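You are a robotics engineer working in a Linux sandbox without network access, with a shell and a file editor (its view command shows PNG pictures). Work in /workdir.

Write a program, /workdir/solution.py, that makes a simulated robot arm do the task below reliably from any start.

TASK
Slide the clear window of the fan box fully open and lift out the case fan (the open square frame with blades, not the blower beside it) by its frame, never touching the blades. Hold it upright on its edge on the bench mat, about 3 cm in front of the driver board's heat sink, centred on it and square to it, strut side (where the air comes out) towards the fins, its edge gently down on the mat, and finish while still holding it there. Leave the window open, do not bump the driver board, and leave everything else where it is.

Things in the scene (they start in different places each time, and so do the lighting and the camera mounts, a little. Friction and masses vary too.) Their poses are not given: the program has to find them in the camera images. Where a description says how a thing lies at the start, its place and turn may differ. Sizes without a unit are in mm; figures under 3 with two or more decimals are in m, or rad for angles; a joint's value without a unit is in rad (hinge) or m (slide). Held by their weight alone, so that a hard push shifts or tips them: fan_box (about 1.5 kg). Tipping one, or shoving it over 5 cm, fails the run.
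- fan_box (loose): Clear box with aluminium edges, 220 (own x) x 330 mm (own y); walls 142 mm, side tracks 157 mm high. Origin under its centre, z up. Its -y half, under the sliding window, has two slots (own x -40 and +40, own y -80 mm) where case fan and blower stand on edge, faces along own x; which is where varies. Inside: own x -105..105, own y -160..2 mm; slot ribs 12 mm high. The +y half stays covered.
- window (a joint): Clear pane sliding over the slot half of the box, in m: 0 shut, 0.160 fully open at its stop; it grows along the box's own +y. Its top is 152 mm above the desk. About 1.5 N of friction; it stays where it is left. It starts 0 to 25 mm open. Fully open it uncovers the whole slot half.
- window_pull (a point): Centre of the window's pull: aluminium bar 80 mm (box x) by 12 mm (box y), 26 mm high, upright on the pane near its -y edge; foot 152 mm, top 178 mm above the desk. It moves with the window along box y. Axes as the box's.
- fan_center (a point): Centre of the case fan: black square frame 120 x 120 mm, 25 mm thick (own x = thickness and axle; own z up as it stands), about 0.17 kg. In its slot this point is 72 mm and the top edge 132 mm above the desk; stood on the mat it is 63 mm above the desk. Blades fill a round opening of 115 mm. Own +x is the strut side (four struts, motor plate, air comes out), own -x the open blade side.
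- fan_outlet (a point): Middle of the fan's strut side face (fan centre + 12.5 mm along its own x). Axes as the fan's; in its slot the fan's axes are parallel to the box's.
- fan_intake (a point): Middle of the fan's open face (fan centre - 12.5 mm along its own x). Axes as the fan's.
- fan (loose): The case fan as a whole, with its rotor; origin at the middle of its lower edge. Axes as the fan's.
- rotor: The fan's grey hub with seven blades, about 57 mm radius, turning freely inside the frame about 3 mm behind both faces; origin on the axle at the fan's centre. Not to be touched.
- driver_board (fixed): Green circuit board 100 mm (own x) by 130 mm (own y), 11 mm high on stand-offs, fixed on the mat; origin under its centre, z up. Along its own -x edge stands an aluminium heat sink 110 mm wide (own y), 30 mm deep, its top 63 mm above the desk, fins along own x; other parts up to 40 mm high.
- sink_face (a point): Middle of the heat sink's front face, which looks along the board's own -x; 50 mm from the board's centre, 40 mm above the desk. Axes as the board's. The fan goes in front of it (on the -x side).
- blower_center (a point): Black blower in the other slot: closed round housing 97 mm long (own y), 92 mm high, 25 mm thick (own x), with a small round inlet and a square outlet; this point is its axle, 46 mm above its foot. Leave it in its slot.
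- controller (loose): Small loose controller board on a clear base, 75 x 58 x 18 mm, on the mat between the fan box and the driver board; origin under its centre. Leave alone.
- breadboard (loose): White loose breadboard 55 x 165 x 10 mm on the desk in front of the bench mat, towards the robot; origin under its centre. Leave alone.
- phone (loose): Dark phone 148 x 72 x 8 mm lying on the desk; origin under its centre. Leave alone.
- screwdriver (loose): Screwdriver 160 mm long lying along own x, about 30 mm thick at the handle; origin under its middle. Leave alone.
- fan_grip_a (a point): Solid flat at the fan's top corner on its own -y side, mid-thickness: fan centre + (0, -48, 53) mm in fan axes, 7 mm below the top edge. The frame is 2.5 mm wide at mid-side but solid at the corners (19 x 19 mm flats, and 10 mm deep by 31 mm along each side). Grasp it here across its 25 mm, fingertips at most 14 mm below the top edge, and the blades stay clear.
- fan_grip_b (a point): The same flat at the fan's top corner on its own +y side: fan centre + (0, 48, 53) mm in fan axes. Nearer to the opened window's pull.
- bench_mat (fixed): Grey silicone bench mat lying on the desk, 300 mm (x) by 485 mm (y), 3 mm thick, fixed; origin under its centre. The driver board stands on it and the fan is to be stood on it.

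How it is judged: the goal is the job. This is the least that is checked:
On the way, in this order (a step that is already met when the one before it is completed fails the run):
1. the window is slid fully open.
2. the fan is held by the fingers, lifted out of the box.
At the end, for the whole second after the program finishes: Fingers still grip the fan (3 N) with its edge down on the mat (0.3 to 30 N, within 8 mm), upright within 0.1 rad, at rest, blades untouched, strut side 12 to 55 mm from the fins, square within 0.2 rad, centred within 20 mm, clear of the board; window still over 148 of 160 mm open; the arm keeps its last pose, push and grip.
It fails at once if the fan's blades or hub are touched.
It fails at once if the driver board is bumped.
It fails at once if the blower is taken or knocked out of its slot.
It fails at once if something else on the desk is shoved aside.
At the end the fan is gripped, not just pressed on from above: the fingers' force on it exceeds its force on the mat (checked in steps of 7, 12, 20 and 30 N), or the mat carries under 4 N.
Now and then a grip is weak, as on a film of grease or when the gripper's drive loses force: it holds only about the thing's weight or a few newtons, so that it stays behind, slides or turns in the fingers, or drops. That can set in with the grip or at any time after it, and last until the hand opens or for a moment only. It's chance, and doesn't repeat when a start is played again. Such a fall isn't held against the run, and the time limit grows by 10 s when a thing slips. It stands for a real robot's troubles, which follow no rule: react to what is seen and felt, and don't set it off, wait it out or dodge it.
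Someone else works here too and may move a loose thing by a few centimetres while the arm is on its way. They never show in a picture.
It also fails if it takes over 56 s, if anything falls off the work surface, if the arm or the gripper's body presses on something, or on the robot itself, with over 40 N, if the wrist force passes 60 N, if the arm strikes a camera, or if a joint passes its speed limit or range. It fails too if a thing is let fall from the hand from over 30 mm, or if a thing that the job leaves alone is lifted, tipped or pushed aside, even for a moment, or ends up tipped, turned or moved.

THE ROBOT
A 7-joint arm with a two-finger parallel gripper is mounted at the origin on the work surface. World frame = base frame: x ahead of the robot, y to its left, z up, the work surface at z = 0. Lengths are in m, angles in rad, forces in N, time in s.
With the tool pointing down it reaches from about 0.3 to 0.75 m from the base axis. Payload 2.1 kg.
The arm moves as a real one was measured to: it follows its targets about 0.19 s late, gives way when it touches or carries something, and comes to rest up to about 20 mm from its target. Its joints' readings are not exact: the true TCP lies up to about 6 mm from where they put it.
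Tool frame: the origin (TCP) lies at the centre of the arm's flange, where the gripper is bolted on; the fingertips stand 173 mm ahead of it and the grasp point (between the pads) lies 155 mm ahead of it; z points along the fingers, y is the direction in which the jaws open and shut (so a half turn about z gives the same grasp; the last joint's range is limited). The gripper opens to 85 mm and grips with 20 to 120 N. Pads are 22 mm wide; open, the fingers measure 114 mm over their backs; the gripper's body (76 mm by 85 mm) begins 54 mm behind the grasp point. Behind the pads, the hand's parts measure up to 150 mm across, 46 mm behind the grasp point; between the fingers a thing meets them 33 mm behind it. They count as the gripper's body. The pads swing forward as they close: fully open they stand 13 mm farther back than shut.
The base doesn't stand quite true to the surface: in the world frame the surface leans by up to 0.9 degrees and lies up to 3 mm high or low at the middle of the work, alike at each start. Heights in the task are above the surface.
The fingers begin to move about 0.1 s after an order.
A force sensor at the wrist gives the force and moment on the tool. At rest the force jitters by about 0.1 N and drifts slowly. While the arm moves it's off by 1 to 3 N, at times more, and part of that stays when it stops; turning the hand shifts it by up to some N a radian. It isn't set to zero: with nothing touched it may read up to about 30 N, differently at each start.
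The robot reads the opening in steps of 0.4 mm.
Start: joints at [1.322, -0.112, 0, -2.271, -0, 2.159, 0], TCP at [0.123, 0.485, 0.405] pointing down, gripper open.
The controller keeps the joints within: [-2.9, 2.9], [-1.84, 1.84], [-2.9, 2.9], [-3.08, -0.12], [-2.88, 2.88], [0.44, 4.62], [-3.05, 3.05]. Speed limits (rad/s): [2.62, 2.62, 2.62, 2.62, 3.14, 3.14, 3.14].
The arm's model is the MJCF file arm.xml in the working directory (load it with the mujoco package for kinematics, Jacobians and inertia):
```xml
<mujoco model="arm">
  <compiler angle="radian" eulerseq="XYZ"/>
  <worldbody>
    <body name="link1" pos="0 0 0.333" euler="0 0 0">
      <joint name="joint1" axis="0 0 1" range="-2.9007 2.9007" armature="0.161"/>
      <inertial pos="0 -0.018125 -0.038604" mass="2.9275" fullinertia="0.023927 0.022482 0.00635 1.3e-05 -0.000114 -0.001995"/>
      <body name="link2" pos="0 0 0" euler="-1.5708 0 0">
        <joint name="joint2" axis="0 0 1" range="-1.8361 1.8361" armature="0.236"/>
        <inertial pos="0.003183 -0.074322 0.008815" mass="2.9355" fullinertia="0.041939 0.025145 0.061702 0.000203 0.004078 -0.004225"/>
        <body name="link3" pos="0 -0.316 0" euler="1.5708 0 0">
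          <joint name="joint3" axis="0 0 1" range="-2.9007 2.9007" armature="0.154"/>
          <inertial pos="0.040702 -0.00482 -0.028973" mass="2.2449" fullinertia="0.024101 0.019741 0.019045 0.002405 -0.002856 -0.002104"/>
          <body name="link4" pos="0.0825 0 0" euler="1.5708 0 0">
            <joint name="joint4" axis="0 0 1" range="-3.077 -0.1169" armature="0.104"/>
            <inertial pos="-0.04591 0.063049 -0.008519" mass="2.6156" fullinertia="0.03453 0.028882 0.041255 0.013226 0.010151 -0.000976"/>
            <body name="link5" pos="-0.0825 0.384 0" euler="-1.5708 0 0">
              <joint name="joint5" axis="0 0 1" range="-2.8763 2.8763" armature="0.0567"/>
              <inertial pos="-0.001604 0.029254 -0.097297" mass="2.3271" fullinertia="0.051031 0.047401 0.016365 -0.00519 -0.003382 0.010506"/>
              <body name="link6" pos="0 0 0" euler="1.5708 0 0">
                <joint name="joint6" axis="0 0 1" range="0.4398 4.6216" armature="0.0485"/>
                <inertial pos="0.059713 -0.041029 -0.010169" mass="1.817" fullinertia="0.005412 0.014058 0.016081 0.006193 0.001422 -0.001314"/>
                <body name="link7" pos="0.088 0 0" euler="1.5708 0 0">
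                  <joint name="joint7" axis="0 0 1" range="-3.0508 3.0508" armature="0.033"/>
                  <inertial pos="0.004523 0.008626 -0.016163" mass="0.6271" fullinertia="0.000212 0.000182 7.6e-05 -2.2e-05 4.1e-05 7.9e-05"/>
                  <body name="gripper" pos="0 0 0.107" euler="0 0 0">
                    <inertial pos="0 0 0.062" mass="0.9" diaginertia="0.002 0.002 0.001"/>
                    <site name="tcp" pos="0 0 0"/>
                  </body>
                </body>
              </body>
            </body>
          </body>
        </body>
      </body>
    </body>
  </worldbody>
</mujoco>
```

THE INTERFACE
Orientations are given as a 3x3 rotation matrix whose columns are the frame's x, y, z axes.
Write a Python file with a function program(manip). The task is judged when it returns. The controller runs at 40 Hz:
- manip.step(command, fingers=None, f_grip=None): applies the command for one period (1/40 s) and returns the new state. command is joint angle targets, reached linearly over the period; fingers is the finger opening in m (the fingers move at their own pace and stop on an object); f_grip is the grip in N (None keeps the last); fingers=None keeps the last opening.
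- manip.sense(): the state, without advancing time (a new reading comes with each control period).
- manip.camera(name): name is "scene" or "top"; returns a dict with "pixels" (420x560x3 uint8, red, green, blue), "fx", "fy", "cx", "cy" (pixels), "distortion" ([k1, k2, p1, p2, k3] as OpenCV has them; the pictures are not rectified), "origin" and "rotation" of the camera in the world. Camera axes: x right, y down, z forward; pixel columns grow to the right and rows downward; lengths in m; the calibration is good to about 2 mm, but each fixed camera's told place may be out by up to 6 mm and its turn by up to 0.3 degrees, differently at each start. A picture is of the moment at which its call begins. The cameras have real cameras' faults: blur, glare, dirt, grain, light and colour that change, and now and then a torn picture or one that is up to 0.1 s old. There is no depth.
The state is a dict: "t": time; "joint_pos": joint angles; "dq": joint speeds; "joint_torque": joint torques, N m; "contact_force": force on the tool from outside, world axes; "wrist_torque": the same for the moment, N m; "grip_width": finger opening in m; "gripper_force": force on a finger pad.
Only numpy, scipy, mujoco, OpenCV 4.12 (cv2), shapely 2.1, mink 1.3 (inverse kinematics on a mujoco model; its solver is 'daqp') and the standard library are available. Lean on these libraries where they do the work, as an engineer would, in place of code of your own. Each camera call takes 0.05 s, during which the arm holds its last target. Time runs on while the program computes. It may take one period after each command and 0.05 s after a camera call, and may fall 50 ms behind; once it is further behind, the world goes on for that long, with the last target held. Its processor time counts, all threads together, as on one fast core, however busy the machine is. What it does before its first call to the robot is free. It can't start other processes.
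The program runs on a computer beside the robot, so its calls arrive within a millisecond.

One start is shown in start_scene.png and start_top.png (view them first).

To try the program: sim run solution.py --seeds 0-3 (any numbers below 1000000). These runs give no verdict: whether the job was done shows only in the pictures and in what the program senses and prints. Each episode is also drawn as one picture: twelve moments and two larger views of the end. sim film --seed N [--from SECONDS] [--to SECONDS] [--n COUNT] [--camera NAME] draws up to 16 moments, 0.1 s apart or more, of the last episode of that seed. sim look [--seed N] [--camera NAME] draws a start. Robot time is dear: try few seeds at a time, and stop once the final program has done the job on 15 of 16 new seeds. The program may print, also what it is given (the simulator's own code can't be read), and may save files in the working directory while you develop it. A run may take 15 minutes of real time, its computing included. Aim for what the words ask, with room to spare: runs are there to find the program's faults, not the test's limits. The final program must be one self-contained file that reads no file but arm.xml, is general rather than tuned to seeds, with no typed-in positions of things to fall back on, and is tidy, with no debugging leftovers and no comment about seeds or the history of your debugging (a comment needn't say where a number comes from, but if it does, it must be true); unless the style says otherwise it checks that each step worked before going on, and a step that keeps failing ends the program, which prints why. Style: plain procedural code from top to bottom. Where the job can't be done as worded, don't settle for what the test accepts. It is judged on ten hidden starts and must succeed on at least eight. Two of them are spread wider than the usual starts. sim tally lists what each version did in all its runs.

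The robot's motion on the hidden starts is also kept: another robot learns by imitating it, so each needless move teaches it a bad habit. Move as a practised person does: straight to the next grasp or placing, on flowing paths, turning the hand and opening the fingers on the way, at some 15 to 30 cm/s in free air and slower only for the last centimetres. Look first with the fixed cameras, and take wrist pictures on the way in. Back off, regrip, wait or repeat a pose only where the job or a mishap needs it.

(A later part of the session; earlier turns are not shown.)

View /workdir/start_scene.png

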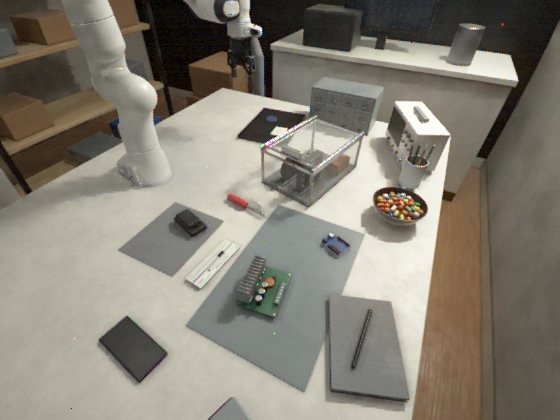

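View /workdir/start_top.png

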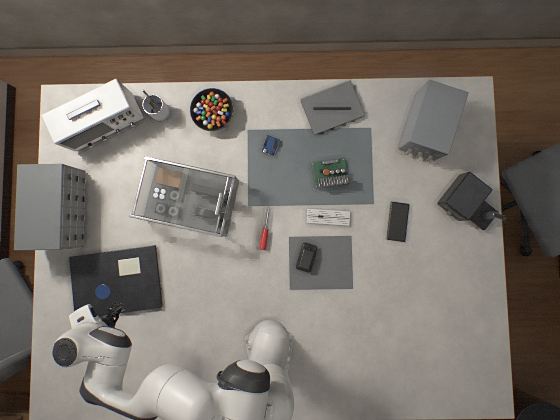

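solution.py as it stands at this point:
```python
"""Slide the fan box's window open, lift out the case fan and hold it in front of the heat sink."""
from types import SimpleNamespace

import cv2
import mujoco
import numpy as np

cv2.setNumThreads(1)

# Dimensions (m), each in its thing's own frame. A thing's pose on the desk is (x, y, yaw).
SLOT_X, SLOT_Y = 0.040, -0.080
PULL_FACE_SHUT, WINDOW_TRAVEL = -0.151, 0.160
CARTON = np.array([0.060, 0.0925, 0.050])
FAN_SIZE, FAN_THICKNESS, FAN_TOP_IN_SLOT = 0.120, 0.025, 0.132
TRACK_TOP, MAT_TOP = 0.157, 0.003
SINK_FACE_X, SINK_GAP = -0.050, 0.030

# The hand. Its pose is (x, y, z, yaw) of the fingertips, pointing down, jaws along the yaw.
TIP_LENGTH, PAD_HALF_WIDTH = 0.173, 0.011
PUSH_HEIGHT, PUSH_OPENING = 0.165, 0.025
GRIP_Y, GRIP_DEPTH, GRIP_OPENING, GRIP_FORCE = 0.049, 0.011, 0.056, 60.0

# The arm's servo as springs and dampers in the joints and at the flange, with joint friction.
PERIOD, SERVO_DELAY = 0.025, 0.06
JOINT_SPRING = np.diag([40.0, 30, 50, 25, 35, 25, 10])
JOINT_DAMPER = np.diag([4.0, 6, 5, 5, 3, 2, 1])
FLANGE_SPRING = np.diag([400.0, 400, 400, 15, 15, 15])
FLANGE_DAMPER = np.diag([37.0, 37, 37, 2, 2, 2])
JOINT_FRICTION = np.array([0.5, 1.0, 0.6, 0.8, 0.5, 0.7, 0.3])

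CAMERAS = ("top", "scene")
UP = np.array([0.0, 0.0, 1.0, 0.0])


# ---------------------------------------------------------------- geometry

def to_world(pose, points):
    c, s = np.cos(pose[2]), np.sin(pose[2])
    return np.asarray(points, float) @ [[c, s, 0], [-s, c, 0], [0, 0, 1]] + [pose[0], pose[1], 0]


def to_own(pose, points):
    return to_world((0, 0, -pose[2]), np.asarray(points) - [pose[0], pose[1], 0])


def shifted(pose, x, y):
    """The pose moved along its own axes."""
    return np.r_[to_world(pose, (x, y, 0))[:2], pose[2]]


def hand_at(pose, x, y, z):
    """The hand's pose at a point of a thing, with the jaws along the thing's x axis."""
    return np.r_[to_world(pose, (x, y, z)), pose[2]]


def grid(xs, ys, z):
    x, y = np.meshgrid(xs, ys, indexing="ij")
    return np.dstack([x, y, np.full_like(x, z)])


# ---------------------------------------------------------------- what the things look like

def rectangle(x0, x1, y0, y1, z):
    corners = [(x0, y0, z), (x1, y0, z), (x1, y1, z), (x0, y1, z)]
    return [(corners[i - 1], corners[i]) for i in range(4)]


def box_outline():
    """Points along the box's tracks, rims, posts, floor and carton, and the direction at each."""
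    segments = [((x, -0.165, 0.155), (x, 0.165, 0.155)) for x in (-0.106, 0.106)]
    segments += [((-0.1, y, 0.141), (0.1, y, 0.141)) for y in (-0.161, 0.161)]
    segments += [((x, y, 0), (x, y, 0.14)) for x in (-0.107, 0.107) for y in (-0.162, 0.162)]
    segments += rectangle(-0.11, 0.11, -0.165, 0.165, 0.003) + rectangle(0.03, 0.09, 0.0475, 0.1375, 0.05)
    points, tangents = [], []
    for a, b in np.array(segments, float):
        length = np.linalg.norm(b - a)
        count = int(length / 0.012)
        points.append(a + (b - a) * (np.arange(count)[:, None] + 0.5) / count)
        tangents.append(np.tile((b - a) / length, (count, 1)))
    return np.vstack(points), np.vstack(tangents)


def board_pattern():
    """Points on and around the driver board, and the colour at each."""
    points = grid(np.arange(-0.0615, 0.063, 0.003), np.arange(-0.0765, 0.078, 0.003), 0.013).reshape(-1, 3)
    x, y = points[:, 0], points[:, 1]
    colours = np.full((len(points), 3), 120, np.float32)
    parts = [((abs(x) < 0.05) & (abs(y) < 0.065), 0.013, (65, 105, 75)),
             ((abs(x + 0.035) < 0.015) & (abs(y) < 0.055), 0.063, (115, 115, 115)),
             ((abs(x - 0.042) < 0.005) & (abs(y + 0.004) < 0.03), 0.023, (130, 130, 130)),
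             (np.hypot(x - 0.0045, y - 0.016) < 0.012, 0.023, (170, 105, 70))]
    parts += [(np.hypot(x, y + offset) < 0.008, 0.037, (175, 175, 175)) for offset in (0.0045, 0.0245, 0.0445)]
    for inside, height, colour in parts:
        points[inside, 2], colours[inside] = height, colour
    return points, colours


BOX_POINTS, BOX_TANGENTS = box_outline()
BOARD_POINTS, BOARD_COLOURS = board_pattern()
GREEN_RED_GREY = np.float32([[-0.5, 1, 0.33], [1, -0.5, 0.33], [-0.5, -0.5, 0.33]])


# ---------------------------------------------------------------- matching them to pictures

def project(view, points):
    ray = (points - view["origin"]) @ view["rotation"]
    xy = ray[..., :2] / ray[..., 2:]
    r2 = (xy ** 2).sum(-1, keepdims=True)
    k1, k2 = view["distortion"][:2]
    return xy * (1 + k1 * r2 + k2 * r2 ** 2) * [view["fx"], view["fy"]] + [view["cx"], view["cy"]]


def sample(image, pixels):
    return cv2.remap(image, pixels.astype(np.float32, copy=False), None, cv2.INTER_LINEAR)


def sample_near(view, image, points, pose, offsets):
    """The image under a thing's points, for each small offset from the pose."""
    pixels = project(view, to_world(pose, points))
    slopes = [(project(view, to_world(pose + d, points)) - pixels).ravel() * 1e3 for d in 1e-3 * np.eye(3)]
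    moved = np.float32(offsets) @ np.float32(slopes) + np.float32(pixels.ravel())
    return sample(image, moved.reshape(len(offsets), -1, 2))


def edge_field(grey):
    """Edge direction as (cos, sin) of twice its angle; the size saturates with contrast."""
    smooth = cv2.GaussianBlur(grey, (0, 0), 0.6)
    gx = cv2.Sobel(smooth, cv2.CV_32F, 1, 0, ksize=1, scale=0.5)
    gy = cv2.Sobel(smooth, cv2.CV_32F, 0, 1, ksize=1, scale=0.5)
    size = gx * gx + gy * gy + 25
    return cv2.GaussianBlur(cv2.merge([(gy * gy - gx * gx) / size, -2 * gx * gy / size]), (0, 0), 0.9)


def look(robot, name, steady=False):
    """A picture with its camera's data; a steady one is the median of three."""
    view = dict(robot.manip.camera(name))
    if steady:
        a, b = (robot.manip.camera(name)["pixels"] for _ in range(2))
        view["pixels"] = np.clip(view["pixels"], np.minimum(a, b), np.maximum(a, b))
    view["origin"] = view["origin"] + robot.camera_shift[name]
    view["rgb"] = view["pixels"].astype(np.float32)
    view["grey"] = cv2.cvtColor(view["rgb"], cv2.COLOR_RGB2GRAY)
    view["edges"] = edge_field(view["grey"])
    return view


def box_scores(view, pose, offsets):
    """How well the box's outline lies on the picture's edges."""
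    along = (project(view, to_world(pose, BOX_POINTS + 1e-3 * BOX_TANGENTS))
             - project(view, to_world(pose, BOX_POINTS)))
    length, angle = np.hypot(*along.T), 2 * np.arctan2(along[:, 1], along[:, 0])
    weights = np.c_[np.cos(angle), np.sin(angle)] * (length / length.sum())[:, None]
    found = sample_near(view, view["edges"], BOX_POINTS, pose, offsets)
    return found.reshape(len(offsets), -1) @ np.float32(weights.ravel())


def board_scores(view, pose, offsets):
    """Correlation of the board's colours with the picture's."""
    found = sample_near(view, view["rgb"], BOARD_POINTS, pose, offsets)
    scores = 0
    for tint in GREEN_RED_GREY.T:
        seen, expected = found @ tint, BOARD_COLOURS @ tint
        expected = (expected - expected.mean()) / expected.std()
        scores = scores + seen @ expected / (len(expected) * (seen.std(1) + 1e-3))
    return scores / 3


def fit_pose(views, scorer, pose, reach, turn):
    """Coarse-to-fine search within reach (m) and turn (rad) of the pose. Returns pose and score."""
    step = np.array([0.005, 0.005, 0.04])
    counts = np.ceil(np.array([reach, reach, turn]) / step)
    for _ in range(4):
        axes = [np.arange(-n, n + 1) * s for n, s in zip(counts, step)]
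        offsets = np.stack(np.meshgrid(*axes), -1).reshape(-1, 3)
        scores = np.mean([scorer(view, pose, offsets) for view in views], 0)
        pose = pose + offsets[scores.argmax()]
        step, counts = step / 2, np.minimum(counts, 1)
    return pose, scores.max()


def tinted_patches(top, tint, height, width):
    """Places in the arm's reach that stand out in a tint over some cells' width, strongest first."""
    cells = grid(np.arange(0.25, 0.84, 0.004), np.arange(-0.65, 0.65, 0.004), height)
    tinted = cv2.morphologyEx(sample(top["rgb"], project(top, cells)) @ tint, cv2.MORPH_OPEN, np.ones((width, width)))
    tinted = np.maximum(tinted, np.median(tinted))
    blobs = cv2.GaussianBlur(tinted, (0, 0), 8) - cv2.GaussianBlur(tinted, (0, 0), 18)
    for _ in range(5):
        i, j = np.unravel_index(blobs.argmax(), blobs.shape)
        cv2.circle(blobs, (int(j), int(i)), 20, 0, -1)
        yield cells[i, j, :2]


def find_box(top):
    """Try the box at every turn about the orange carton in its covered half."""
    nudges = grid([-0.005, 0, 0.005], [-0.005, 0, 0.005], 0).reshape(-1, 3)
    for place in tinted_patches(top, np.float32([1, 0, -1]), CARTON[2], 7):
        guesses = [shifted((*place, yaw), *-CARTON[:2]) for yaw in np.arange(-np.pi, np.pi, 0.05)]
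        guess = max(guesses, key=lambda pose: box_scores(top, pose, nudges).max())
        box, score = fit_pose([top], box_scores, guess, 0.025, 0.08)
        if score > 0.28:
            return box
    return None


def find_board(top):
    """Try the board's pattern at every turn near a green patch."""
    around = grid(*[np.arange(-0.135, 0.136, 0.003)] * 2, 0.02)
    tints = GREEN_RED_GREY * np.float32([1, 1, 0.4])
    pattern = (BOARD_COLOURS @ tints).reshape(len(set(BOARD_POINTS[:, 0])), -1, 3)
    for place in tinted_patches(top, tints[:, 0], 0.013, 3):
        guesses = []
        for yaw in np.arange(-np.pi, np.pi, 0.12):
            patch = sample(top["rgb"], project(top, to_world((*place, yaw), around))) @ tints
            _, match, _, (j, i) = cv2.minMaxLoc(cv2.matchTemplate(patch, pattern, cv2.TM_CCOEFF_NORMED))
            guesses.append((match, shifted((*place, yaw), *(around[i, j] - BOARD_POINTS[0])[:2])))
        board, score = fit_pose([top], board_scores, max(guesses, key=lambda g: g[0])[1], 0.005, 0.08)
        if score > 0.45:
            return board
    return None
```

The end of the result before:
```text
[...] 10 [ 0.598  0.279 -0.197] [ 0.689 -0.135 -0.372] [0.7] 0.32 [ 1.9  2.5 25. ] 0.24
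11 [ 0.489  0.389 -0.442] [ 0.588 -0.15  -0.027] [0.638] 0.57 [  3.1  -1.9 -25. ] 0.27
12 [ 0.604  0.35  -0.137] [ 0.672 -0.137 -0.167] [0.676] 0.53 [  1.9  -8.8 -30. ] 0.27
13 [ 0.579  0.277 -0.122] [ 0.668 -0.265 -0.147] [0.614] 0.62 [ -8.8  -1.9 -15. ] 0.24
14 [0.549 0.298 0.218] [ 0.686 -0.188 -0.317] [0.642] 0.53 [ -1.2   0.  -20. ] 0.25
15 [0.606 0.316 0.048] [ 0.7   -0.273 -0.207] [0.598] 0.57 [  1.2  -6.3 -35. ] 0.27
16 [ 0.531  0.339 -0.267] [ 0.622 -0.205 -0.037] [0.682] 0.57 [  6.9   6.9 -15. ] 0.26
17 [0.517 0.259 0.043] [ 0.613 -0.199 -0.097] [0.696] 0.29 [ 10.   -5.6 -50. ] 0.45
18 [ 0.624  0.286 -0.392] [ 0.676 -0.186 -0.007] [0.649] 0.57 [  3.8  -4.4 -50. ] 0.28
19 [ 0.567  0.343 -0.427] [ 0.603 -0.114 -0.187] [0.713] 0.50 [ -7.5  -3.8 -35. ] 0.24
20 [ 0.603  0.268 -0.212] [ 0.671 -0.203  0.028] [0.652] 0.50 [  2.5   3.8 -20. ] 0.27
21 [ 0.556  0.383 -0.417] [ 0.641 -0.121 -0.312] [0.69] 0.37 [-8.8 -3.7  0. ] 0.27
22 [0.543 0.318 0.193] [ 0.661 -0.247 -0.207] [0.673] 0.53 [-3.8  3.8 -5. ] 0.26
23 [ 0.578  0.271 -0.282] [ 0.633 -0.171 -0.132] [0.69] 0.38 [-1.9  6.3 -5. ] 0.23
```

```bash
cd /workdir; cat >> solution.py <<'E'


def fan_scores(view, pose, offsets, corners=FAN_CORNERS + (0, 0, FAN_TOP_IN_SLOT - FAN_SIZE)):
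    """How clearly the fan's silhouette is darker inside than outside."""
    hull = cv2.convexHull(np.float32(project(view, to_world(pose, corners))), returnPoints=False).ravel()
    points, normals = [], []
    for a, b in zip(corners[hull], corners[np.roll(hull, -1)]):
        du, dv = np.diff(project(view, to_world(pose, [a, b])), axis=0)[0]
        count = int(np.hypot(du, dv))
        points.append(a + (b - a) * (np.arange(count)[:, None] + 0.5) / max(count, 1))
        normals.append(np.tile(np.array([dv, -du]) / (np.hypot(du, dv) + 1e-9), (count, 1)))
    points, normals = np.vstack(points), np.vstack(normals)
    inside, outside = (sample_near(view, view["grey"], points, pose, offsets, side * normals) for side in (-1, 1))
    return np.tanh((outside - inside) / 15).mean(1)


# ---------------------------------------------------------------- moving the arm

def fingertips(robot, q):
    """The fingertips' place, the hand's rotation, and the Jacobians at fingertips and flange."""
    model, data = robot.model, robot.data
    data.qpos[:] = q
    mujoco.mj_forward(model, data)
    rotation = data.site_xmat[0].reshape(3, 3).copy()
    tip = data.site_xpos[0] + TIP_LENGTH * rotation[:, 2]
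    at_tip, at_flange = np.zeros((2, 6, 7))
    mujoco.mj_jac(model, data, at_tip[:3], at_tip[3:], tip, model.site_bodyid[0])
    mujoco.mj_jacSite(model, data, at_flange[:3], at_flange[3:], 0)
    return tip, rotation, at_tip, at_flange


def joints_for(robot, pose, q):
    """Joint angles near q for a pose of the hand, with the elbow kept upright."""
    c, s = np.cos(pose[3]), np.sin(pose[3])
    wanted = np.array([[-s, c, 0], [c, s, 0], [0, 0, -1]])
    for _ in range(3):
        tip, rotation, jacobian, _ = fingertips(robot, q)
        error = np.r_[pose[:3] - tip, cv2.Rodrigues(wanted @ rotation.T)[0].ravel()]
        posture = -0.05 * q * (np.arange(7) == 2)
        q = q + posture + jacobian.T @ np.linalg.solve(jacobian @ jacobian.T + 1e-4 * np.eye(6), error - jacobian @ posture)
    return np.clip(q, *(robot.model.jnt_range + [0.05, -0.05]).T)


def read_state(robot, state):
    tip, rotation, _, _ = fingertips(robot, state["joint_pos"])
    robot.state = state
    robot.hand = np.r_[tip, np.arctan2(rotation[1, 1], rotation[0, 1])]
    robot.wrenches.append(np.r_[state["contact_force"], state["wrist_torque"]])


def wrench(robot, periods=1):
    """Wrist force and moment, averaged over the last periods."""
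    return np.mean(robot.wrenches[-periods:], 0)


def start_robot(manip):
    model = mujoco.MjModel.from_xml_path("arm.xml")
    robot = SimpleNamespace(manip=manip, model=model, data=mujoco.MjData(model), wrenches=[],
                            opening=None, grip=GRIP_FORCE, speed=0.0, trim=np.zeros(7),
                            camera_shift={name: np.zeros(3) for name in CAMERAS})
    read_state(robot, manip.sense())
    robot.q = robot.state["joint_pos"]
    halt(robot, robot.hand)
    return robot


def halt(robot, pose):
    """Drop what is left of the path and stay at the pose."""
    robot.goal = pose.copy()
    robot.trail = np.tile(pose, (len(SMOOTHING), 1))
    robot.q, robot.dq = joints_for(robot, pose, robot.q), np.zeros(7)


def distance_left(robot):
    return np.linalg.norm((robot.goal - robot.trail[-1]) * [1, 1, 1, 0.15])


def tick(robot):
    """One control period. A lead point runs straight to the goal and the hand follows its smoothed
    trail; the servo's lag and friction are fed forward, and the remaining error is fed back."""
    now = robot.manip.sense()
    periods = 1 + min(2, round((now["t"] - robot.state["t"]) / PERIOD))
    for _ in range(periods):
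        share = min(1.0, robot.speed * PERIOD / max(distance_left(robot), 1e-9))
        robot.trail = np.vstack([robot.trail[1:], robot.trail[-1] + share * (robot.goal - robot.trail[-1])])
    q = joints_for(robot, SMOOTHING @ robot.trail, robot.q)
    dq = (q - robot.q) / (periods * PERIOD)
    jacobian, torque = fingertips(robot, q)[3], np.zeros(7)
    mujoco.mj_mulM(robot.model, robot.data, torque, (dq - robot.dq) / (periods * PERIOD))
    torque += (JOINT_DAMPER + jacobian.T @ FLANGE_DAMPER @ jacobian) @ dq + JOINT_FRICTION * np.tanh(dq / 0.015)
    lead = np.linalg.solve(JOINT_SPRING + jacobian.T @ FLANGE_SPRING @ jacobian, torque)
    error = q - SERVO_DELAY * robot.dq - now["joint_pos"]
    robot.trim = np.clip(robot.trim + 5.0 * PERIOD * error, -0.06, 0.06)
    robot.q, robot.dq = q, dq
    command = q + lead + np.clip(1.0 * error, -0.06, 0.06) + robot.trim
    read_state(robot, robot.manip.step(command, robot.opening, robot.grip))


def move(robot, goal, speed, stop=None, leave=1e-6):
    """Head for the goal until the lead point is within `leave` of it, so that the next move blends
    in. Returns True, with the hand halted, if `stop` says so on the way."""
    robot.goal, robot.speed = np.array(goal), speed
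    while distance_left(robot) > leave:
        tick(robot)
        if stop and stop():
            halt(robot, robot.hand)
            return True
    return False


def wait(robot, seconds, stop=None):
    for _ in range(round(seconds / PERIOD)):
        tick(robot)
        if stop and stop():
            halt(robot, robot.hand)
            return True
    return False


# ---------------------------------------------------------------- the steps of the job

def survey(robot):
    """Find the box and the board. The two cameras' errors are independent, so take their mean."""
    top, scene = (look(robot, name, steady=True) for name in CAMERAS)
    box, board = find_box(top), find_board(top)
    if box is None or board is None:
        return None, None
    board = (board + fit_pose([scene], board_scores, board, 0.02, 0)[0]) / 2
    gap = fit_pose([scene], box_scores, box, 0.02, 0)[0] - box
    across = np.cross(np.r_[box[:2], 0] - scene["origin"], UP[:3])
    across /= np.linalg.norm(across)
    shift = across * (gap @ across) / 2
    robot.camera_shift = {"top": shift, "scene": shift - gap}
    return box + shift, board


def track_box(robot, box):
    """Look again, without stopping, in case the box has been moved."""
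    views = []
    for name in CAMERAS:
        wait(robot, 2 * PERIOD)
        views.append(look(robot, name))
    return fit_pose(views, box_scores, box, 0.05, 0.16)[0], views


def program(manip):
    robot = start_robot(manip)
    box, board = survey(robot)
    print("box", box, "board", board)
    robot.opening = PUSH_OPENING
    y0 = PULL_FACE_SHUT - PAD_HALF_WIDTH
    move(robot, hand_at(box, 0, y0 - 0.016, 0.215), 0.28, leave=0.04)
    box, _ = track_box(robot, box)
    print("box", box)
    move(robot, hand_at(box, 0, y0 - 0.016, 0.215), 0.2)
    move(robot, hand_at(box, 0, y0 - 0.016, PUSH_HEIGHT), 0.1)
    free = wrench(robot, 4)
    along = to_world((0, 0, box[2]), (0, 1, 0))
    push = lambda k: -(robot.wrenches[k] - free)[:3] @ along
    move(robot, hand_at(box, 0, y0, PUSH_HEIGHT), 0.06)
    move(robot, hand_at(box, 0, y0 + WINDOW_TRAVEL - 0.02, PUSH_HEIGHT), 0.13)
    move(robot, hand_at(box, 0, y0 + WINDOW_TRAVEL + 0.025, PUSH_HEIGHT), 0.03,
         stop=lambda: push(-1) > min(push(-k) for k in range(2, 10)) + 1.3)
    print("stop at", to_own(box, robot.hand[:3]), push(-1))
    at = robot.hand.copy()
    robot.goal, robot.speed = at - np.r_[along, 0] * 0.012, 0.04
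    box, views = track_box(robot, box)
    err = to_own(box, at[:3])[1] - (y0 + WINDOW_TRAVEL)
    fits = [fit_pose(views[:1], fan_scores, shifted(box, x, SLOT_Y), 0.005, 0) for x in (-SLOT_X, SLOT_X)]
    print("box", box, "err", err, [(to_own(box, [*f[:2], 0]).round(4), s) for f, s in fits])
    fan = shifted(max(fits, key=lambda f: f[1])[0], 0, err)
    robot.opening = GRIP_OPENING
    z = FAN_TOP_IN_SLOT - GRIP_DEPTH
    move(robot, hand_at(fan, 0, GRIP_Y, PUSH_HEIGHT - 0.005), 0.12)
    move(robot, hand_at(fan, 0, GRIP_Y, z), 0.08)
    wait(robot, 0.5)
    robot.opening = 0.0
    wait(robot, 0.7)
    print("width", robot.state["grip_width"], robot.state["gripper_force"])
    move(robot, hand_at(fan, 0, GRIP_Y, z + 0.025), 0.06)
    move(robot, hand_at(fan, 0, GRIP_Y, z + 0.17), 0.22)
    spot = shifted(board, SINK_FACE_X - SINK_GAP - FAN_THICKNESS / 2, 0)
    zm = MAT_TOP + FAN_SIZE - GRIP_DEPTH
    move(robot, hand_at(spot, 0, GRIP_Y, zm + 0.16), 0.27)
    move(robot, hand_at(spot, 0, GRIP_Y, zm + 0.015), 0.15)
    move(robot, hand_at(spot, 0, GRIP_Y, zm + 0.006), 0.02)
    free = wrench(robot, 4)
    move(robot, hand_at(spot, 0, GRIP_Y, zm - 0.02), 0.02, stop=lambda: wrench(robot)[2] - free[2] > 2)
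    print("touch", robot.hand[2] - zm)
    wait(robot, 1)
    print(wrench(robot) - free)
E
python - <<'E'
s=open('solution.py').read()
s=s.replace('BOX_POINTS, BOX_TANGENTS =','''FAN_CORNERS = np.array([(x * FAN_THICKNESS, y * FAN_SIZE, z * FAN_SIZE)
                        for x in (-0.5, 0.5) for y in (-0.5, 0.5) for z in (0, 1)])
BOX_POINTS, BOX_TANGENTS =''')
s=s.replace('points, pose, offsets):\n    """The image','points, pose, offsets, aside=0):\n    """The image').replace('np.float32(pixels.ravel())','np.float32((pixels + aside).ravel())')
s=s.replace('\nCAMERAS =','SMOOTHING = np.hanning(22)[1:-1] / np.hanning(22).sum()\n\nCAMERAS =').replace('0.025, 0.06\n','0.025, 0.08\n')
open('solution.py','w').write(s)
E
cat > wrap.txt <<'E'


_program = program
def program(manip):
    import pickle, traceback
    log = {'steps': [], 'pics': []}
    def step(c, f=None, g=None):
        f, g = _inject(f, g, log)
        s = manip.step(c, f, g); r = log.get('r')
        log['steps'].append(dict(s, cmd=c, f=f, ref=SMOOTHING @ r.trail, tip=fingertips(r, s['joint_pos'])[:2], q=r.q)); return s
    def camera(n):
        t = manip.sense()['t']; c = manip.camera(n); log['pics'].append((t, n, c)); return c
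    global start_robot
    _sr = start_robot
    def start_robot(m):
        log['r'] = _sr(m); return log['r']
    try:
        _program(SimpleNamespace(step=step, camera=camera, sense=manip.sense))
    except Exception: print(traceback.format_exc())
    log['end'] = manip.sense()['t']
    if log['steps']:
        for i in range(40): step(log['steps'][-1]['cmd'])
    for n in CAMERAS*3: camera(n)
    log['shift'] = log.pop('r').camera_shift
    key = '%.6f' % log['pics'][0][2]['origin'][0]
    pickle.dump(log, open('data/log_%s.pkl' % key, 'wb')); print('KEY', key)
def _inject(f, g, log): return f, g
E
cat > go.sh <<'E'
cat solution.py wrap.txt $2 > dev.py
sim run dev.py --seeds $1 > out.txt; grep -v KEY out.txt
awk '/^seed/{s=$2; sub(":","",s)} /KEY/{print "mv data/log_"$2".pkl data/r"s".pkl"}' out.txt | sh
E
cat > show.py <<'E'
import sys,pickle,numpy as np
np.set_printoptions(linewidth=220,suppress=True,formatter={'float':lambda x:'%6.1f'%x})
g=pickle.load(open(f'data/r{sys.argv[1]}.pkl','rb'));L=g['steps'];a,b,n=(map(float,sys.argv[2:5]) if len(sys.argv)>2 else (0,99,6))
T=np.array([s['t'] for s in L]);R=np.array([s['ref'] for s in L])
for s in L[::int(n)]:
  if a<=s['t']<=b:
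    r=np.array([np.interp(s['t']-.055,T,R[:,k]) for k in range(3)]);p,M=s['tip']
    print('%5.2f'%s['t'],p*1000,(p-r)*1000,M[:2,2]*1000,s['contact_force']-L[0]['contact_force'],(s['wrist_torque']-L[0]['wrist_torque'])*100,'%.1f %.0f'%(s['grip_width']*1000,s['gripper_force']))
E
sh go.sh 3; python show.py 3 0 99 4
```

```text
seed 3: ran (15.66 s, 0.11 s of it while the program computed)
  peaks (forces smoothed over 0.04 s; joint_speed as a share of its limit): {'wrist_N': 4.86, 'joint_speed': 0.27}
  printed:
    box [0.58764251 0.34620977 0.02840735] board [ 0.69127476 -0.20141744 -0.28659265]
    box [0.58764251 0.34620977 0.03840735]
    stop at [ 0.00024098 -0.04024833  0.16454784] 0.791677681349802
    box [0.58639251 0.34620977 0.04340735] err -0.038303273378287005 [(array([-0.0423, -0.0743,  0.    ]), np.float32(0.63974667)), (array([ 0.0352, -0.0742,  0.    ]), np.float32(0.64922124))]
    width 0.0 0.0
    touch -0.015789398194518176
    [-4.43784023e-01  6.25217527e-02  1.18596086e+00  3.23050338e-02
      1.37679274e-02  1.83451209e-04]
seed 3 drawn, picture: /workdir/pics/film_26_3.png
1 run
 0.43 [ 123.1  484.5  229.7] [  -0.2    0.2    0.0] [  -1.0   -3.7] [   0.0    0.0    0.0] [   0.0    0.0    0.0] 85.5 0
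 0.53 [ 123.2  484.3  229.6] [  -1.0    0.6   -0.1] [  -1.0   -4.0] [  -0.5    0.3    0.4] [   4.9    5.5   -0.9] 83.1 0
 0.63 [ 126.3  481.7  227.8] [  -3.9    2.0   -1.6] [  -1.9   -5.2] [  -1.5    0.9    0.7] [   6.0   12.9   -0.6] 69.7 0
 0.73 [ 139.3  474.2  225.5] [  -5.2    4.2   -3.6] [  -1.9   -1.8] [  -2.0    1.7   -0.3] [   9.9   16.7   -0.4] 55.3 0
 0.83 [ 163.3  459.1  224.4] [  -2.1    3.1   -4.0] [  -1.1   -1.3] [  -0.6    2.5   -1.8] [   5.2    6.1   -0.4] 40.1 0
 0.93 [ 191.4  440.4  225.6] [   2.9   -0.0   -2.1] [  -1.5   -0.1] [   0.5   -0.4   -0.1] [  -3.2   -6.4   -0.6] 25.7 0
 1.03 [ 215.7  423.1  227.7] [   4.1   -1.7    0.8] [  -1.3    3.7] [   0.6    0.3   -0.9] [  -6.5   -9.0   -0.5] 25.0 0
 1.13 [ 234.5  408.3  228.5] [  -0.3   -1.0    2.3] [  -0.1    4.6] [   0.2    0.2   -0.4] [  -4.8   -2.3   -0.5] 25.0 0
 1.23 [ 251.8  394.5  227.2] [  -6.1    0.8    1.7] [   0.5    0.6] [  -1.1    0.9    0.4] [   1.5    4.7   -0.6] 25.0 0
 1.33 [ 273.4  379.4  225.0] [  -7.7    1.4    0.3] [  -0.6   -1.8] [  -1.0    0.2    0.6] [   3.0   10.8   -0.3] 25.0 0
 1.43 [ 301.2  361.9  222.6] [  -3.0   -0.6   -1.4] [  -1.4   -1.0] [   0.5    0.7    0.6] [   0.0    2.7   -0.4] 25.0 0
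 1.53 [ 330.7  342.9  221.2] [   3.2   -4.0   -2.1] [  -1.9   -1.8] [   0.4   -1.6   -0.6] [  -7.3   -5.4   -1.0] 25.0 0
 1.63 [ 356.0  326.7  221.1] [   5.4   -4.6   -1.5] [   0.2   -2.3] [   0.4   -1.3    0.2] [  -8.4   -8.2   -0.5] 25.0 0
 1.73 [ 375.8  314.6  221.6] [   2.1   -1.1   -0.3] [   3.0   -1.8] [   1.6   -0.8    0.7] [  -4.1   -1.8   -0.6] 25.0 0
 1.83 [ 393.7  303.7  221.8] [  -3.2    3.5    0.7] [   4.3    0.1] [  -0.6   -0.7    0.4] [   1.8    6.3   -0.1] 25.0 0
 1.93 [ 415.0  289.2  221.4] [  -5.0    4.7    1.0] [   5.0    1.7] [  -0.5   -0.3   -0.1] [   5.8    8.3    0.1] 25.0 0
 2.03 [ 440.9  269.1  220.4] [  -2.3    0.2    0.8] [   3.4    1.4] [  -1.6    0.7    0.6] [  -2.1    2.9   -0.3] 25.0 0
 2.13 [ 467.9  247.7  219.1] [   1.6   -5.6    0.2] [   0.6    0.6] [   0.0   -1.2    0.7] [ -11.2   -3.8   -0.4] 25.0 0
 2.23 [ 492.6  231.1  217.6] [   3.1   -6.7   -0.6] [  -0.9    0.6] [   1.2   -1.6    0.4] [ -13.9   -5.2   -1.1] 25.0 0
 2.38 [ 523.5  216.4  215.9] [  -0.7    2.1   -1.3] [  -0.7   -0.5] [  -0.7    0.9    0.7] [  -2.0    0.9   -0.7] 25.0 0
 2.53 [ 552.9  200.4  215.4] [  -5.7    9.1   -0.6] [  -0.8   -0.5] [   0.1    0.1    0.8] [  -0.3   -3.7   -0.5] 25.0 0
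 2.63 [ 575.8  180.9  216.3] [  -2.1    2.4    1.1] [   0.6   -0.1] [   1.9    0.7   -1.3] [  -1.1   -4.1   -1.2] 25.0 0
 2.73 [ 595.0  160.6  215.7] [   5.3  -10.4    2.7] [   2.5   -3.1] [   2.6   -1.4    1.2] [ -20.4  -14.9   -2.3] 25.0 0
 2.83 [ 601.8  152.7  209.5] [   7.9  -15.9    1.9] [  -1.5   -4.1] [   1.9   -2.7    1.1] [ -30.4  -15.0   -1.5] 25.0 0
 2.93 [ 598.6  161.9  198.4] [   4.1   -6.4   -0.7] [  -7.5    0.2] [   0.4   -1.3   -0.2] [ -14.2   -4.4   -1.4] 25.0 0
 3.03 [ 593.0  177.7  186.3] [  -1.5    9.4   -3.0] [  -6.9    7.4] [  -0.7    1.1   -0.9] [   8.7    3.4   -0.3] 25.0 0
 3.13 [ 590.4  182.9  176.7] [  -4.1   14.4   -2.8] [  -3.7    8.1] [  -0.9    1.9   -0.7] [   9.9    6.1   -1.3] 25.0 0
 3.23 [ 592.3  174.1  171.0] [  -2.1    4.5   -0.4] [  -1.5    2.5] [  -0.3    0.0   -0.7] [   0.1    3.6   -0.6] 25.0 0
 3.33 [ 596.0  163.2  168.6] [   1.7   -9.5    2.0] [   0.5   -0.7] [   0.9   -2.6   -0.3] [ -21.6   -4.0   -1.8] 25.0 0
 3.43 [ 597.0  163.9  167.3] [   2.9  -14.2    2.2] [   1.4   -0.4] [  -0.3   -2.3    0.2] [ -25.3   -2.8   -1.8] 25.0 0
 3.53 [ 594.6  179.3  165.7] [   0.8   -6.4    0.7] [   0.3    1.8] [  -0.1   -0.6   -0.1] [ -16.9   -2.8   -1.3] 25.0 0
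 3.63 [ 591.5  201.3  163.7] [  -2.0    5.4   -1.3] [   0.6    2.1] [   1.2   -3.1    1.8] [ -98.6  -38.9   -7.0] 25.0 2
 3.73 [ 591.2  216.0  163.7] [  -1.8    8.0   -1.3] [   3.6   -1.9] [  -0.5   -0.3    0.5] [ -39.8    9.6    3.4] 25.0 1
 3.83 [ 591.1  221.6  163.7] [  -1.4    0.6   -1.3] [  -2.1   -4.3] [  -1.3   -0.7   -0.1] [ -40.2   38.3    4.6] 25.0 1
 3.93 [ 592.4  224.2  163.8] [   0.4   -9.8   -1.2] [  -5.8   -5.7] [  -1.5   -2.8   -0.0] [ -70.4   48.5    6.1] 25.0 1
 4.03 [ 592.9  233.6  164.0] [   1.4  -13.4   -1.0] [  -5.1   -5.0] [  -0.8   -5.2   -1.1] [-100.1   38.3    7.1] 25.0 1
 4.13 [ 592.1  253.6  164.2] [   1.2   -6.4   -0.8] [   0.7   -1.8] [   2.5   -3.9   -2.9] [ -96.8  -52.5    3.1] 25.0 2
 4.23 [ 591.5  278.1  164.3] [   1.0    5.1   -0.7] [   8.7    2.7] [   3.1   -1.5   -1.7] [ -70.4  -58.7    0.4] 25.0 1
 4.33 [ 590.3  296.5  164.4] [   0.3   10.5   -0.6] [   9.5    3.7] [   1.3   -1.1   -1.4] [ -41.7  -45.8    0.1] 25.0 1
 4.43 [ 589.4  304.3  164.6] [  -0.0    5.3   -0.4] [   1.9   -0.0] [   0.4   -0.6   -1.0] [ -39.1  -23.4    2.1] 25.0 1
 4.53 [ 589.4  306.5  164.6] [   0.4   -4.5   -0.4] [  -6.1   -4.1] [  -1.1   -2.0   -1.3] [ -57.3   23.7    4.7] 25.0 1
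 4.73 [ 589.3  309.8  164.6] [  -0.1    4.5    0.0] [  -6.2   -4.5] [   0.0    1.0   -0.2] [   0.7   -1.0    0.0] 25.0 0
 4.83 [ 590.8  306.9  164.7] [   0.8    3.2    0.2] [  -1.2   -2.2] [  -0.5    1.3   -0.5] [   1.7    0.8   -0.5] 27.5 0
 4.93 [ 593.2  301.2  164.7] [   0.3    0.9    0.6] [  -0.9   -1.1] [  -0.1    0.5   -0.5] [  -1.7    1.1   -0.6] 41.9 0
 5.03 [ 597.6  294.4  164.4] [  -2.1   -1.5    1.2] [  -1.1    0.5] [  -0.4   -0.2   -0.7] [  -6.0    6.4    0.6] 55.6 0
 5.13 [ 606.3  289.2  164.1] [  -2.9   -1.9    2.3] [   3.9    2.9] [   0.2   -0.6   -0.1] [  -8.8    4.5   -0.6] 56.0 0
 5.23 [ 616.6  286.8  162.3] [  -1.2   -0.5    3.1] [   8.3    4.0] [   0.3   -1.4    0.7] [  -8.2   -4.0   -0.2] 56.0 0
 5.33 [ 623.4  286.4  156.7] [   0.7    1.3    2.4] [   6.7    3.1] [   1.0    0.1    0.8] [  -4.4   -7.2   -0.9] 56.0 0
 5.43 [ 624.5  285.7  146.9] [   0.2    1.3   -0.4] [  -2.0   -0.9] [   0.2    0.1    0.3] [  -4.8    1.1   -0.3] 56.0 0
 5.53 [ 624.2  285.0  136.5] [  -0.2    0.6   -2.9] [  -6.6   -3.1] [   0.1    0.3   -0.7] [  -4.4    1.5   -0.7] 56.0 0
 5.63 [ 625.7  284.9  129.1] [   1.4    0.5   -2.6] [  -1.4   -0.7] [   0.3   -0.0   -0.4] [  -4.8   -1.3   -0.9] 56.0 0
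 5.73 [ 626.3  284.6  125.0] [   1.9    0.2   -0.5] [   2.5    1.0] [   0.1   -0.0   -0.1] [  -3.8   -1.5   -1.5] 56.0 0
 5.83 [ 625.3  284.1  123.4] [   1.0   -0.2    1.3] [   1.1    0.4] [   0.2   -0.1   -0.2] [  -4.8    0.6   -1.1] 56.0 0
 5.93 [ 625.0  283.9  123.0] [   0.6   -0.4    1.9] [   0.3    0.0] [   0.2    0.1   -0.2] [  -5.7   -0.1   -1.2] 56.0 0
 6.03 [ 624.9  283.9  122.9] [   0.6   -0.4    1.9] [   0.1   -0.0] [   0.2   -0.0    0.1] [  -4.9   -1.4   -1.4] 56.0 0
 6.13 [ 624.5  283.7  122.5] [   0.1   -0.6    1.5] [  -0.8   -0.5] [   0.2   -0.1   -0.1] [  -4.8   -1.7   -0.8] 50.0 0
 6.23 [ 623.9  283.5  121.8] [  -0.4   -0.8    0.8] [  -2.2   -1.1] [  -0.2   -0.1   -0.1] [  -4.8   -0.5   -0.3] 35.2 0
 6.33 [ 623.6  283.6  121.3] [  -0.7   -0.8    0.3] [  -3.0   -1.3] [   0.1    0.0   -0.3] [  -4.7   -1.0   -1.2] 20.1 0
 6.43 [ 623.5  283.8  121.2] [  -0.9   -0.5    0.2] [  -3.2   -1.1] [   0.2    0.0   -0.1] [  -4.2   -1.5   -0.6] 5.3 0
 6.53 [ 623.3  284.1  121.2] [  -1.0   -0.2    0.2] [  -3.3   -0.9] [  -0.0    0.1    0.1] [  -4.3    0.5   -0.9] 0.0 0
 6.63 [ 623.3  284.1  121.2] [  -1.0   -0.2    0.2] [  -3.3   -0.9] [   0.3    0.1    0.1] [  -4.2   -0.8   -1.1] 0.0 0
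 6.73 [ 623.3  284.1  121.2] [  -1.0   -0.2    0.2] [  -3.3   -0.9] [   0.2    0.1    0.0] [  -4.0   -0.4    0.2] 0.0 0
 6.83 [ 623.4  284.2  121.2] [  -1.0   -0.2    0.1] [  -3.0   -0.8] [  -0.0    0.1    0.1] [  -4.8   -0.9   -0.9] 0.0 0
 6.93 [ 623.4  284.2  121.2] [  -1.0   -0.2   -1.0] [  -3.0   -0.8] [   0.2    0.1    0.1] [  -5.2   -0.7   -0.5] 0.0 0
 7.03 [ 623.7  284.3  122.0] [  -0.7   -0.0   -3.5] [  -2.0   -0.3] [  -0.0   -0.3   -0.7] [  -5.7    1.4   -0.4] 0.0 0
 7.13 [ 625.5  285.1  125.9] [   1.2    0.8   -4.6] [   4.1    2.5] [   0.6    0.0   -1.7] [  -5.9    2.7   -1.3] 0.0 0
 7.23 [ 627.6  286.1  133.2] [   3.2    1.8   -3.3] [  11.2    5.7] [   0.7   -0.1   -0.7] [  -3.2   -2.2   -1.0] 0.0 0
 7.33 [ 626.3  285.5  142.9] [   2.0    1.2   -1.6] [   6.7    3.7] [  -0.5   -0.4   -0.5] [  -4.6    1.0   -0.7] 0.0 0
 7.43 [ 624.3  284.6  156.5] [  -0.1    0.3   -0.8] [   0.5    1.0] [   0.3    0.1   -1.6] [  -6.3    2.5   -0.9] 0.0 0
 7.53 [ 623.9  284.5  175.3] [  -0.4    0.1   -0.4] [   1.4    1.4] [   1.3   -0.5   -1.0] [  -4.8    0.7   -0.9] 0.0 0
 7.63 [ 624.3  284.6  197.1] [  -0.1    0.3   -0.1] [   3.6    2.4] [   0.2    0.6   -0.3] [  -4.6   -0.4   -1.4] 0.0 0
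 7.73 [ 624.0  284.5  219.0] [  -0.4    0.2   -0.1] [   1.8    1.7] [   0.2   -0.5    0.2] [  -5.1   -0.5   -1.4] 0.0 0
 7.83 [ 623.7  284.4  240.4] [  -0.7    0.1   -0.7] [  -0.8    0.5] [   0.2   -1.1   -0.0] [  -4.8    0.9   -0.8] 0.0 0
 7.93 [ 624.0  284.3  261.7] [  -0.4    0.6   -0.6] [  -0.9    0.5] [  -0.8    0.9    0.7] [  -0.3    0.7   -1.9] 0.0 0
 8.03 [ 624.5  280.9  280.2] [   0.3    2.3    1.4] [   0.2    1.1] [  -0.2    1.0    1.1] [   8.4   -0.6   -0.3] 0.0 0
 8.13 [ 624.8  268.4  291.1] [   0.8    3.9    3.7] [   0.5    1.1] [  -0.4    1.2    1.5] [  10.5    0.4    0.2] 0.0 0
 8.23 [ 624.4  244.3  292.5] [   0.9    2.5    3.7] [  -1.9   -2.1] [  -0.7    1.7    1.3] [   5.3    0.4    0.3] 0.0 0
 8.33 [ 624.4  213.8  288.3] [   1.4   -1.6    0.5] [  -1.5   -5.8] [   0.5   -0.2    0.1] [  -6.8   -0.7   -0.7] 0.0 0
 8.43 [ 623.6  184.9  283.9] [   1.0   -3.7   -2.7] [  -1.4   -5.2] [   0.6   -1.4    0.2] [  -9.2   -2.0    0.0] 0.0 0
 8.53 [ 621.4  159.8  282.4] [  -0.6   -2.1   -2.9] [  -2.8   -3.8] [   0.3   -0.8   -0.7] [  -6.9    0.4   -0.9] 0.0 0
 8.63 [ 619.5  136.8  284.1] [  -1.9    1.7   -0.0] [  -2.1   -2.8] [  -0.1    0.6   -0.0] [  -2.1    2.7   -0.1] 0.0 0
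 8.73 [ 619.1  112.1  286.1] [  -1.8    3.9    3.2] [   1.5   -1.9] [   0.1    1.1   -0.5] [   3.1    2.8   -0.2] 0.0 0
 8.83 [ 619.3   83.2  285.3] [  -1.1    1.7    3.6] [   3.7   -2.4] [  -0.9    1.2    0.8] [  -1.1    1.0    0.2] 0.0 0
 8.93 [ 619.0   52.0  281.0] [  -1.0   -2.8    0.6] [   1.1   -3.4] [   0.8   -1.2   -0.1] [  -7.2    1.1   -0.1] 0.0 0
 9.03 [ 618.4   23.4  276.1] [  -1.1   -4.6   -3.0] [  -3.2   -2.1] [   1.3    0.4   -1.0] [ -10.6   -0.7   -0.6] 0.0 0
 9.13 [ 618.1   -0.7  274.0] [  -0.8   -1.9   -3.9] [  -4.3   -0.3] [   0.2   -0.2   -1.7] [  -7.2    1.6   -0.5] 0.0 0
 9.23 [ 618.3  -22.9  274.5] [  -0.1    2.7   -2.2] [  -1.7   -0.1] [   0.3    0.9   -0.3] [   0.3    0.2   -0.4] 0.0 0
 9.33 [ 617.6  -47.3  275.2] [  -0.3    5.1   -0.3] [   0.4   -0.3] [  -0.2   -0.3   -0.2] [   3.9    0.2   -0.4] 0.0 0
 9.43 [ 616.3  -76.4  276.6] [  -1.1    2.6    2.4] [   3.8   -0.7] [  -0.8    0.2    0.3] [  -0.6    1.4   -0.2] 0.0 0
 9.53 [ 614.6 -106.6  276.2] [  -2.3   -3.4    4.3] [   5.3   -0.5] [  -0.4   -1.6    1.7] [ -15.0    2.4   -0.7] 0.0 0
 9.63 [ 612.7 -128.5  270.2] [  -3.8   -8.6    4.2] [   0.5   -0.2] [  -1.1   -2.5    1.3] [ -27.1    4.6   -1.1] 0.0 0
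 9.73 [ 614.2 -134.0  257.2] [  -2.2   -7.0    2.1] [  -2.6    1.3] [   0.0   -2.8    1.0] [ -21.7    5.1    0.0] 0.0 0
 9.83 [ 618.3 -126.5  239.5] [   1.9    1.7   -1.4] [  -0.8    4.4] [   0.3   -0.5   -0.0] [  -4.5   -0.8   -0.7] 0.0 0
 9.93 [ 620.4 -119.2  222.0] [   4.0    9.1   -3.8] [   0.0    7.5] [   0.2    0.9   -0.2] [  10.3   -2.6    0.1] 0.0 0
10.03 [ 618.7 -121.5  208.2] [   2.3    6.8   -2.7] [  -1.0    7.6] [   0.1    1.9   -1.0] [   6.3   -1.1    0.2] 0.0 0
10.13 [ 615.6 -131.1  197.3] [  -0.8   -2.8    1.4] [   0.0    4.4] [  -0.4   -0.1    0.1] [  -7.9    4.0   -0.9] 0.0 0
10.23 [ 613.8 -138.0  186.0] [  -2.6   -9.7    5.1] [   3.5    1.9] [  -0.2   -2.6    0.6] [ -19.4    6.6   -1.2] 0.0 0
10.33 [ 614.3 -134.5  170.7] [  -2.1   -6.3    4.9] [   5.0    3.1] [  -0.7   -2.0    0.7] [ -13.3    4.5    0.3] 0.0 0
10.43 [ 616.0 -124.5  151.8] [  -0.4    3.7    0.7] [   2.6    6.7] [  -1.0   -0.0   -0.7] [   1.4    1.9   -0.0] 0.0 0
10.53 [ 617.3 -118.6  133.4] [   0.9    9.6   -4.6] [  -1.3    6.8] [   0.2    1.3   -0.8] [   7.7    1.1    0.4] 0.0 0
10.63 [ 617.8 -121.5  122.0] [   1.4    6.7   -7.2] [  -2.7    4.5] [   0.1    0.7   -2.2] [   3.9   -0.1   -0.3] 0.0 0
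10.73 [ 616.8 -130.2  120.0] [   0.4   -2.0   -4.7] [  -1.8   -0.6] [   1.1   -0.3   -0.8] [  -7.2   -2.8   -0.2] 0.0 0
10.83 [ 616.4 -135.7  121.7] [  -0.0   -7.4   -0.7] [   0.9   -2.7] [  -0.4   -0.8    0.1] [ -13.7    4.8   -0.6] 0.0 0
10.93 [ 616.8 -134.0  122.0] [   0.4   -5.7    1.6] [   1.6   -1.6] [   0.0   -0.9    0.2] [  -9.3    2.0   -1.4] 0.0 0
11.03 [ 617.4 -127.6  121.2] [   1.0    0.7    2.8] [   0.9    2.0] [   0.0    0.1    0.1] [  -0.2    1.3   -0.1] 0.0 0
11.13 [ 617.3 -123.3  119.0] [   0.9    5.0    2.7] [   1.0    3.1] [   0.4    0.8   -0.2] [   3.6    1.0   -0.8] 0.0 0
11.23 [ 616.5 -123.9  115.5] [   0.1    4.3    1.2] [   1.3    2.1] [  -0.1    0.5    0.4] [   0.0    1.2    0.2] 0.0 0
11.33 [ 615.7 -127.6  111.8] [  -0.7    0.7   -0.6] [   0.0    0.1] [  -0.1   -0.1   -0.2] [  -3.9    2.0   -0.8] 0.0 0
11.43 [ 615.2 -130.4  108.8] [  -1.2   -2.1   -1.5] [  -1.2   -0.5] [   0.0   -0.4   -0.2] [  -7.6    3.7   -0.1] 0.0 0
11.53 [ 615.3 -130.7  107.3] [  -1.1   -2.4   -1.1] [  -1.1   -0.4] [  -0.1    0.0   -0.3] [  -3.1    2.1   -0.0] 0.0 0
11.63 [ 615.8 -129.7  106.9] [  -0.6   -1.5    0.5] [   0.1   -0.1] [   0.1   -0.2   -0.0] [  -3.1    1.5    0.1] 0.0 0
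11.73 [ 616.4 -128.5  106.3] [   0.0   -0.3    1.9] [   1.2    0.4] [   0.2    0.2   -0.2] [  -1.9    1.8   -0.2] 0.0 0
11.83 [ 616.7 -128.1  104.3] [   0.3    0.1    1.9] [   1.3    0.6] [   0.1    0.0   -0.2] [  -2.7    1.0   -0.2] 0.0 0
11.93 [ 616.8 -128.2  100.9] [   0.4    0.1    0.5] [   0.5    0.7] [   0.7    0.1   -0.0] [  -3.4    2.0   -0.1] 0.0 0
12.03 [ 616.8 -128.2   97.0] [   0.4    0.1   -1.3] [  -0.5    0.7] [   0.2   -0.2   -0.5] [  -3.1    2.1   -0.7] 0.0 0
12.13 [ 616.9 -128.3   94.3] [   0.5   -0.0   -2.0] [  -1.1    0.5] [   0.4   -0.1   -0.2] [  -4.4    1.6   -0.2] 0.0 0
12.23 [ 617.1 -128.3   93.4] [   0.7   -0.1   -1.1] [  -0.7    0.4] [  -0.0   -0.3   -0.2] [  -4.8    1.5    0.1] 0.0 0
12.33 [ 617.4 -128.4   93.4] [   1.0   -0.1    0.5] [   0.4    0.2] [   0.2   -0.2   -0.2] [  -4.2    1.8   -0.3] 0.0 0
12.43 [ 617.3 -128.4   93.4] [   0.9   -0.1    1.2] [   0.3    0.2] [   0.2   -0.1   -0.1] [  -3.6    1.6    0.7] 0.0 0
12.53 [ 616.9 -128.3   93.0] [   0.5   -0.0    1.0] [  -0.5    0.4] [   0.1   -0.1   -0.0] [  -3.1    2.3   -0.2] 0.0 0
12.63 [ 616.2 -128.1   92.4] [  -0.2    0.1    0.4] [  -2.0    0.7] [   0.2   -0.0   -0.1] [  -2.3    2.1   -1.0] 0.0 0
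12.73 [ 615.7 -128.0   92.0] [  -0.7    0.2   -0.0] [  -3.0    0.8] [   0.1    0.0   -0.3] [  -2.9    1.4   -0.8] 0.0 0
12.83 [ 615.7 -128.0   91.9] [  -0.7    0.2   -0.1] [  -3.1    0.8] [   0.1   -0.2   -0.2] [  -3.2    1.6   -0.2] 0.0 0
12.93 [ 615.7 -128.0   91.9] [  -0.7    0.2   -0.1] [  -3.1    0.8] [   0.2    0.0   -0.3] [  -2.4    1.5   -0.4] 0.0 0
13.03 [ 615.7 -128.0   91.9] [  -0.7    0.2   -0.1] [  -3.1    0.8] [   0.1   -0.1   -0.2] [  -3.8    0.9    1.0] 0.0 0
13.13 [ 615.7 -128.0   91.9] [  -0.7    0.2   -0.1] [  -3.1    0.8] [   0.1   -0.1   -0.1] [  -4.6    1.4   -0.8] 0.0 0
13.23 [ 615.7 -128.0   91.9] [  -0.7    0.2   -0.1] [  -3.1    0.8] [   0.1   -0.1   -0.2] [  -3.1    0.8    0.0] 0.0 0
13.33 [ 615.7 -128.0   91.9] [  -0.7    0.2   -0.1] [  -3.1    0.8] [  -0.0   -0.1   -0.1] [  -3.2    2.0   -0.5] 0.0 0
13.43 [ 615.7 -128.0   91.9] [  -0.7    0.2   -0.1] [  -3.1    0.8] [   0.3   -0.1   -0.3] [  -2.1    1.9   -0.7] 0.0 0
13.53 [ 615.7 -128.0   91.9] [  -0.7    0.2   -0.1] [  -3.1    0.8] [   0.1   -0.1   -0.2] [  -3.6    1.4   -0.6] 0.0 0
13.63 [ 615.7 -128.0   91.9] [  -0.7    0.2   -0.1] [  -3.1    0.8] [   0.1    0.1   -0.2] [  -2.9    1.0   -0.2] 0.0 0
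13.73 [ 615.7 -128.0   91.9] [  -0.7    0.2   -0.1] [  -3.1    0.8] [   0.1   -0.1   -0.1] [  -2.0    1.5   -0.2] 0.0 0
13.83 [ 615.7 -128.0   91.9] [  -0.7    0.2   -0.1] [  -3.1    0.8] [   0.2    0.0   -0.1] [  -4.2    1.4   -0.0] 0.0 0
13.93 [ 615.7 -128.0   91.9] [  -0.7    0.2   -0.1] [  -3.1    0.8] [   0.0   -0.1   -0.2] [  -2.8    1.4   -0.1] 0.0 0
14.03 [ 615.7 -128.0   91.9] [  -0.7    0.2   -0.1] [  -3.1    0.8] [  -0.0   -0.1   -0.1] [  -3.5    1.2   -0.1] 0.0 0
```

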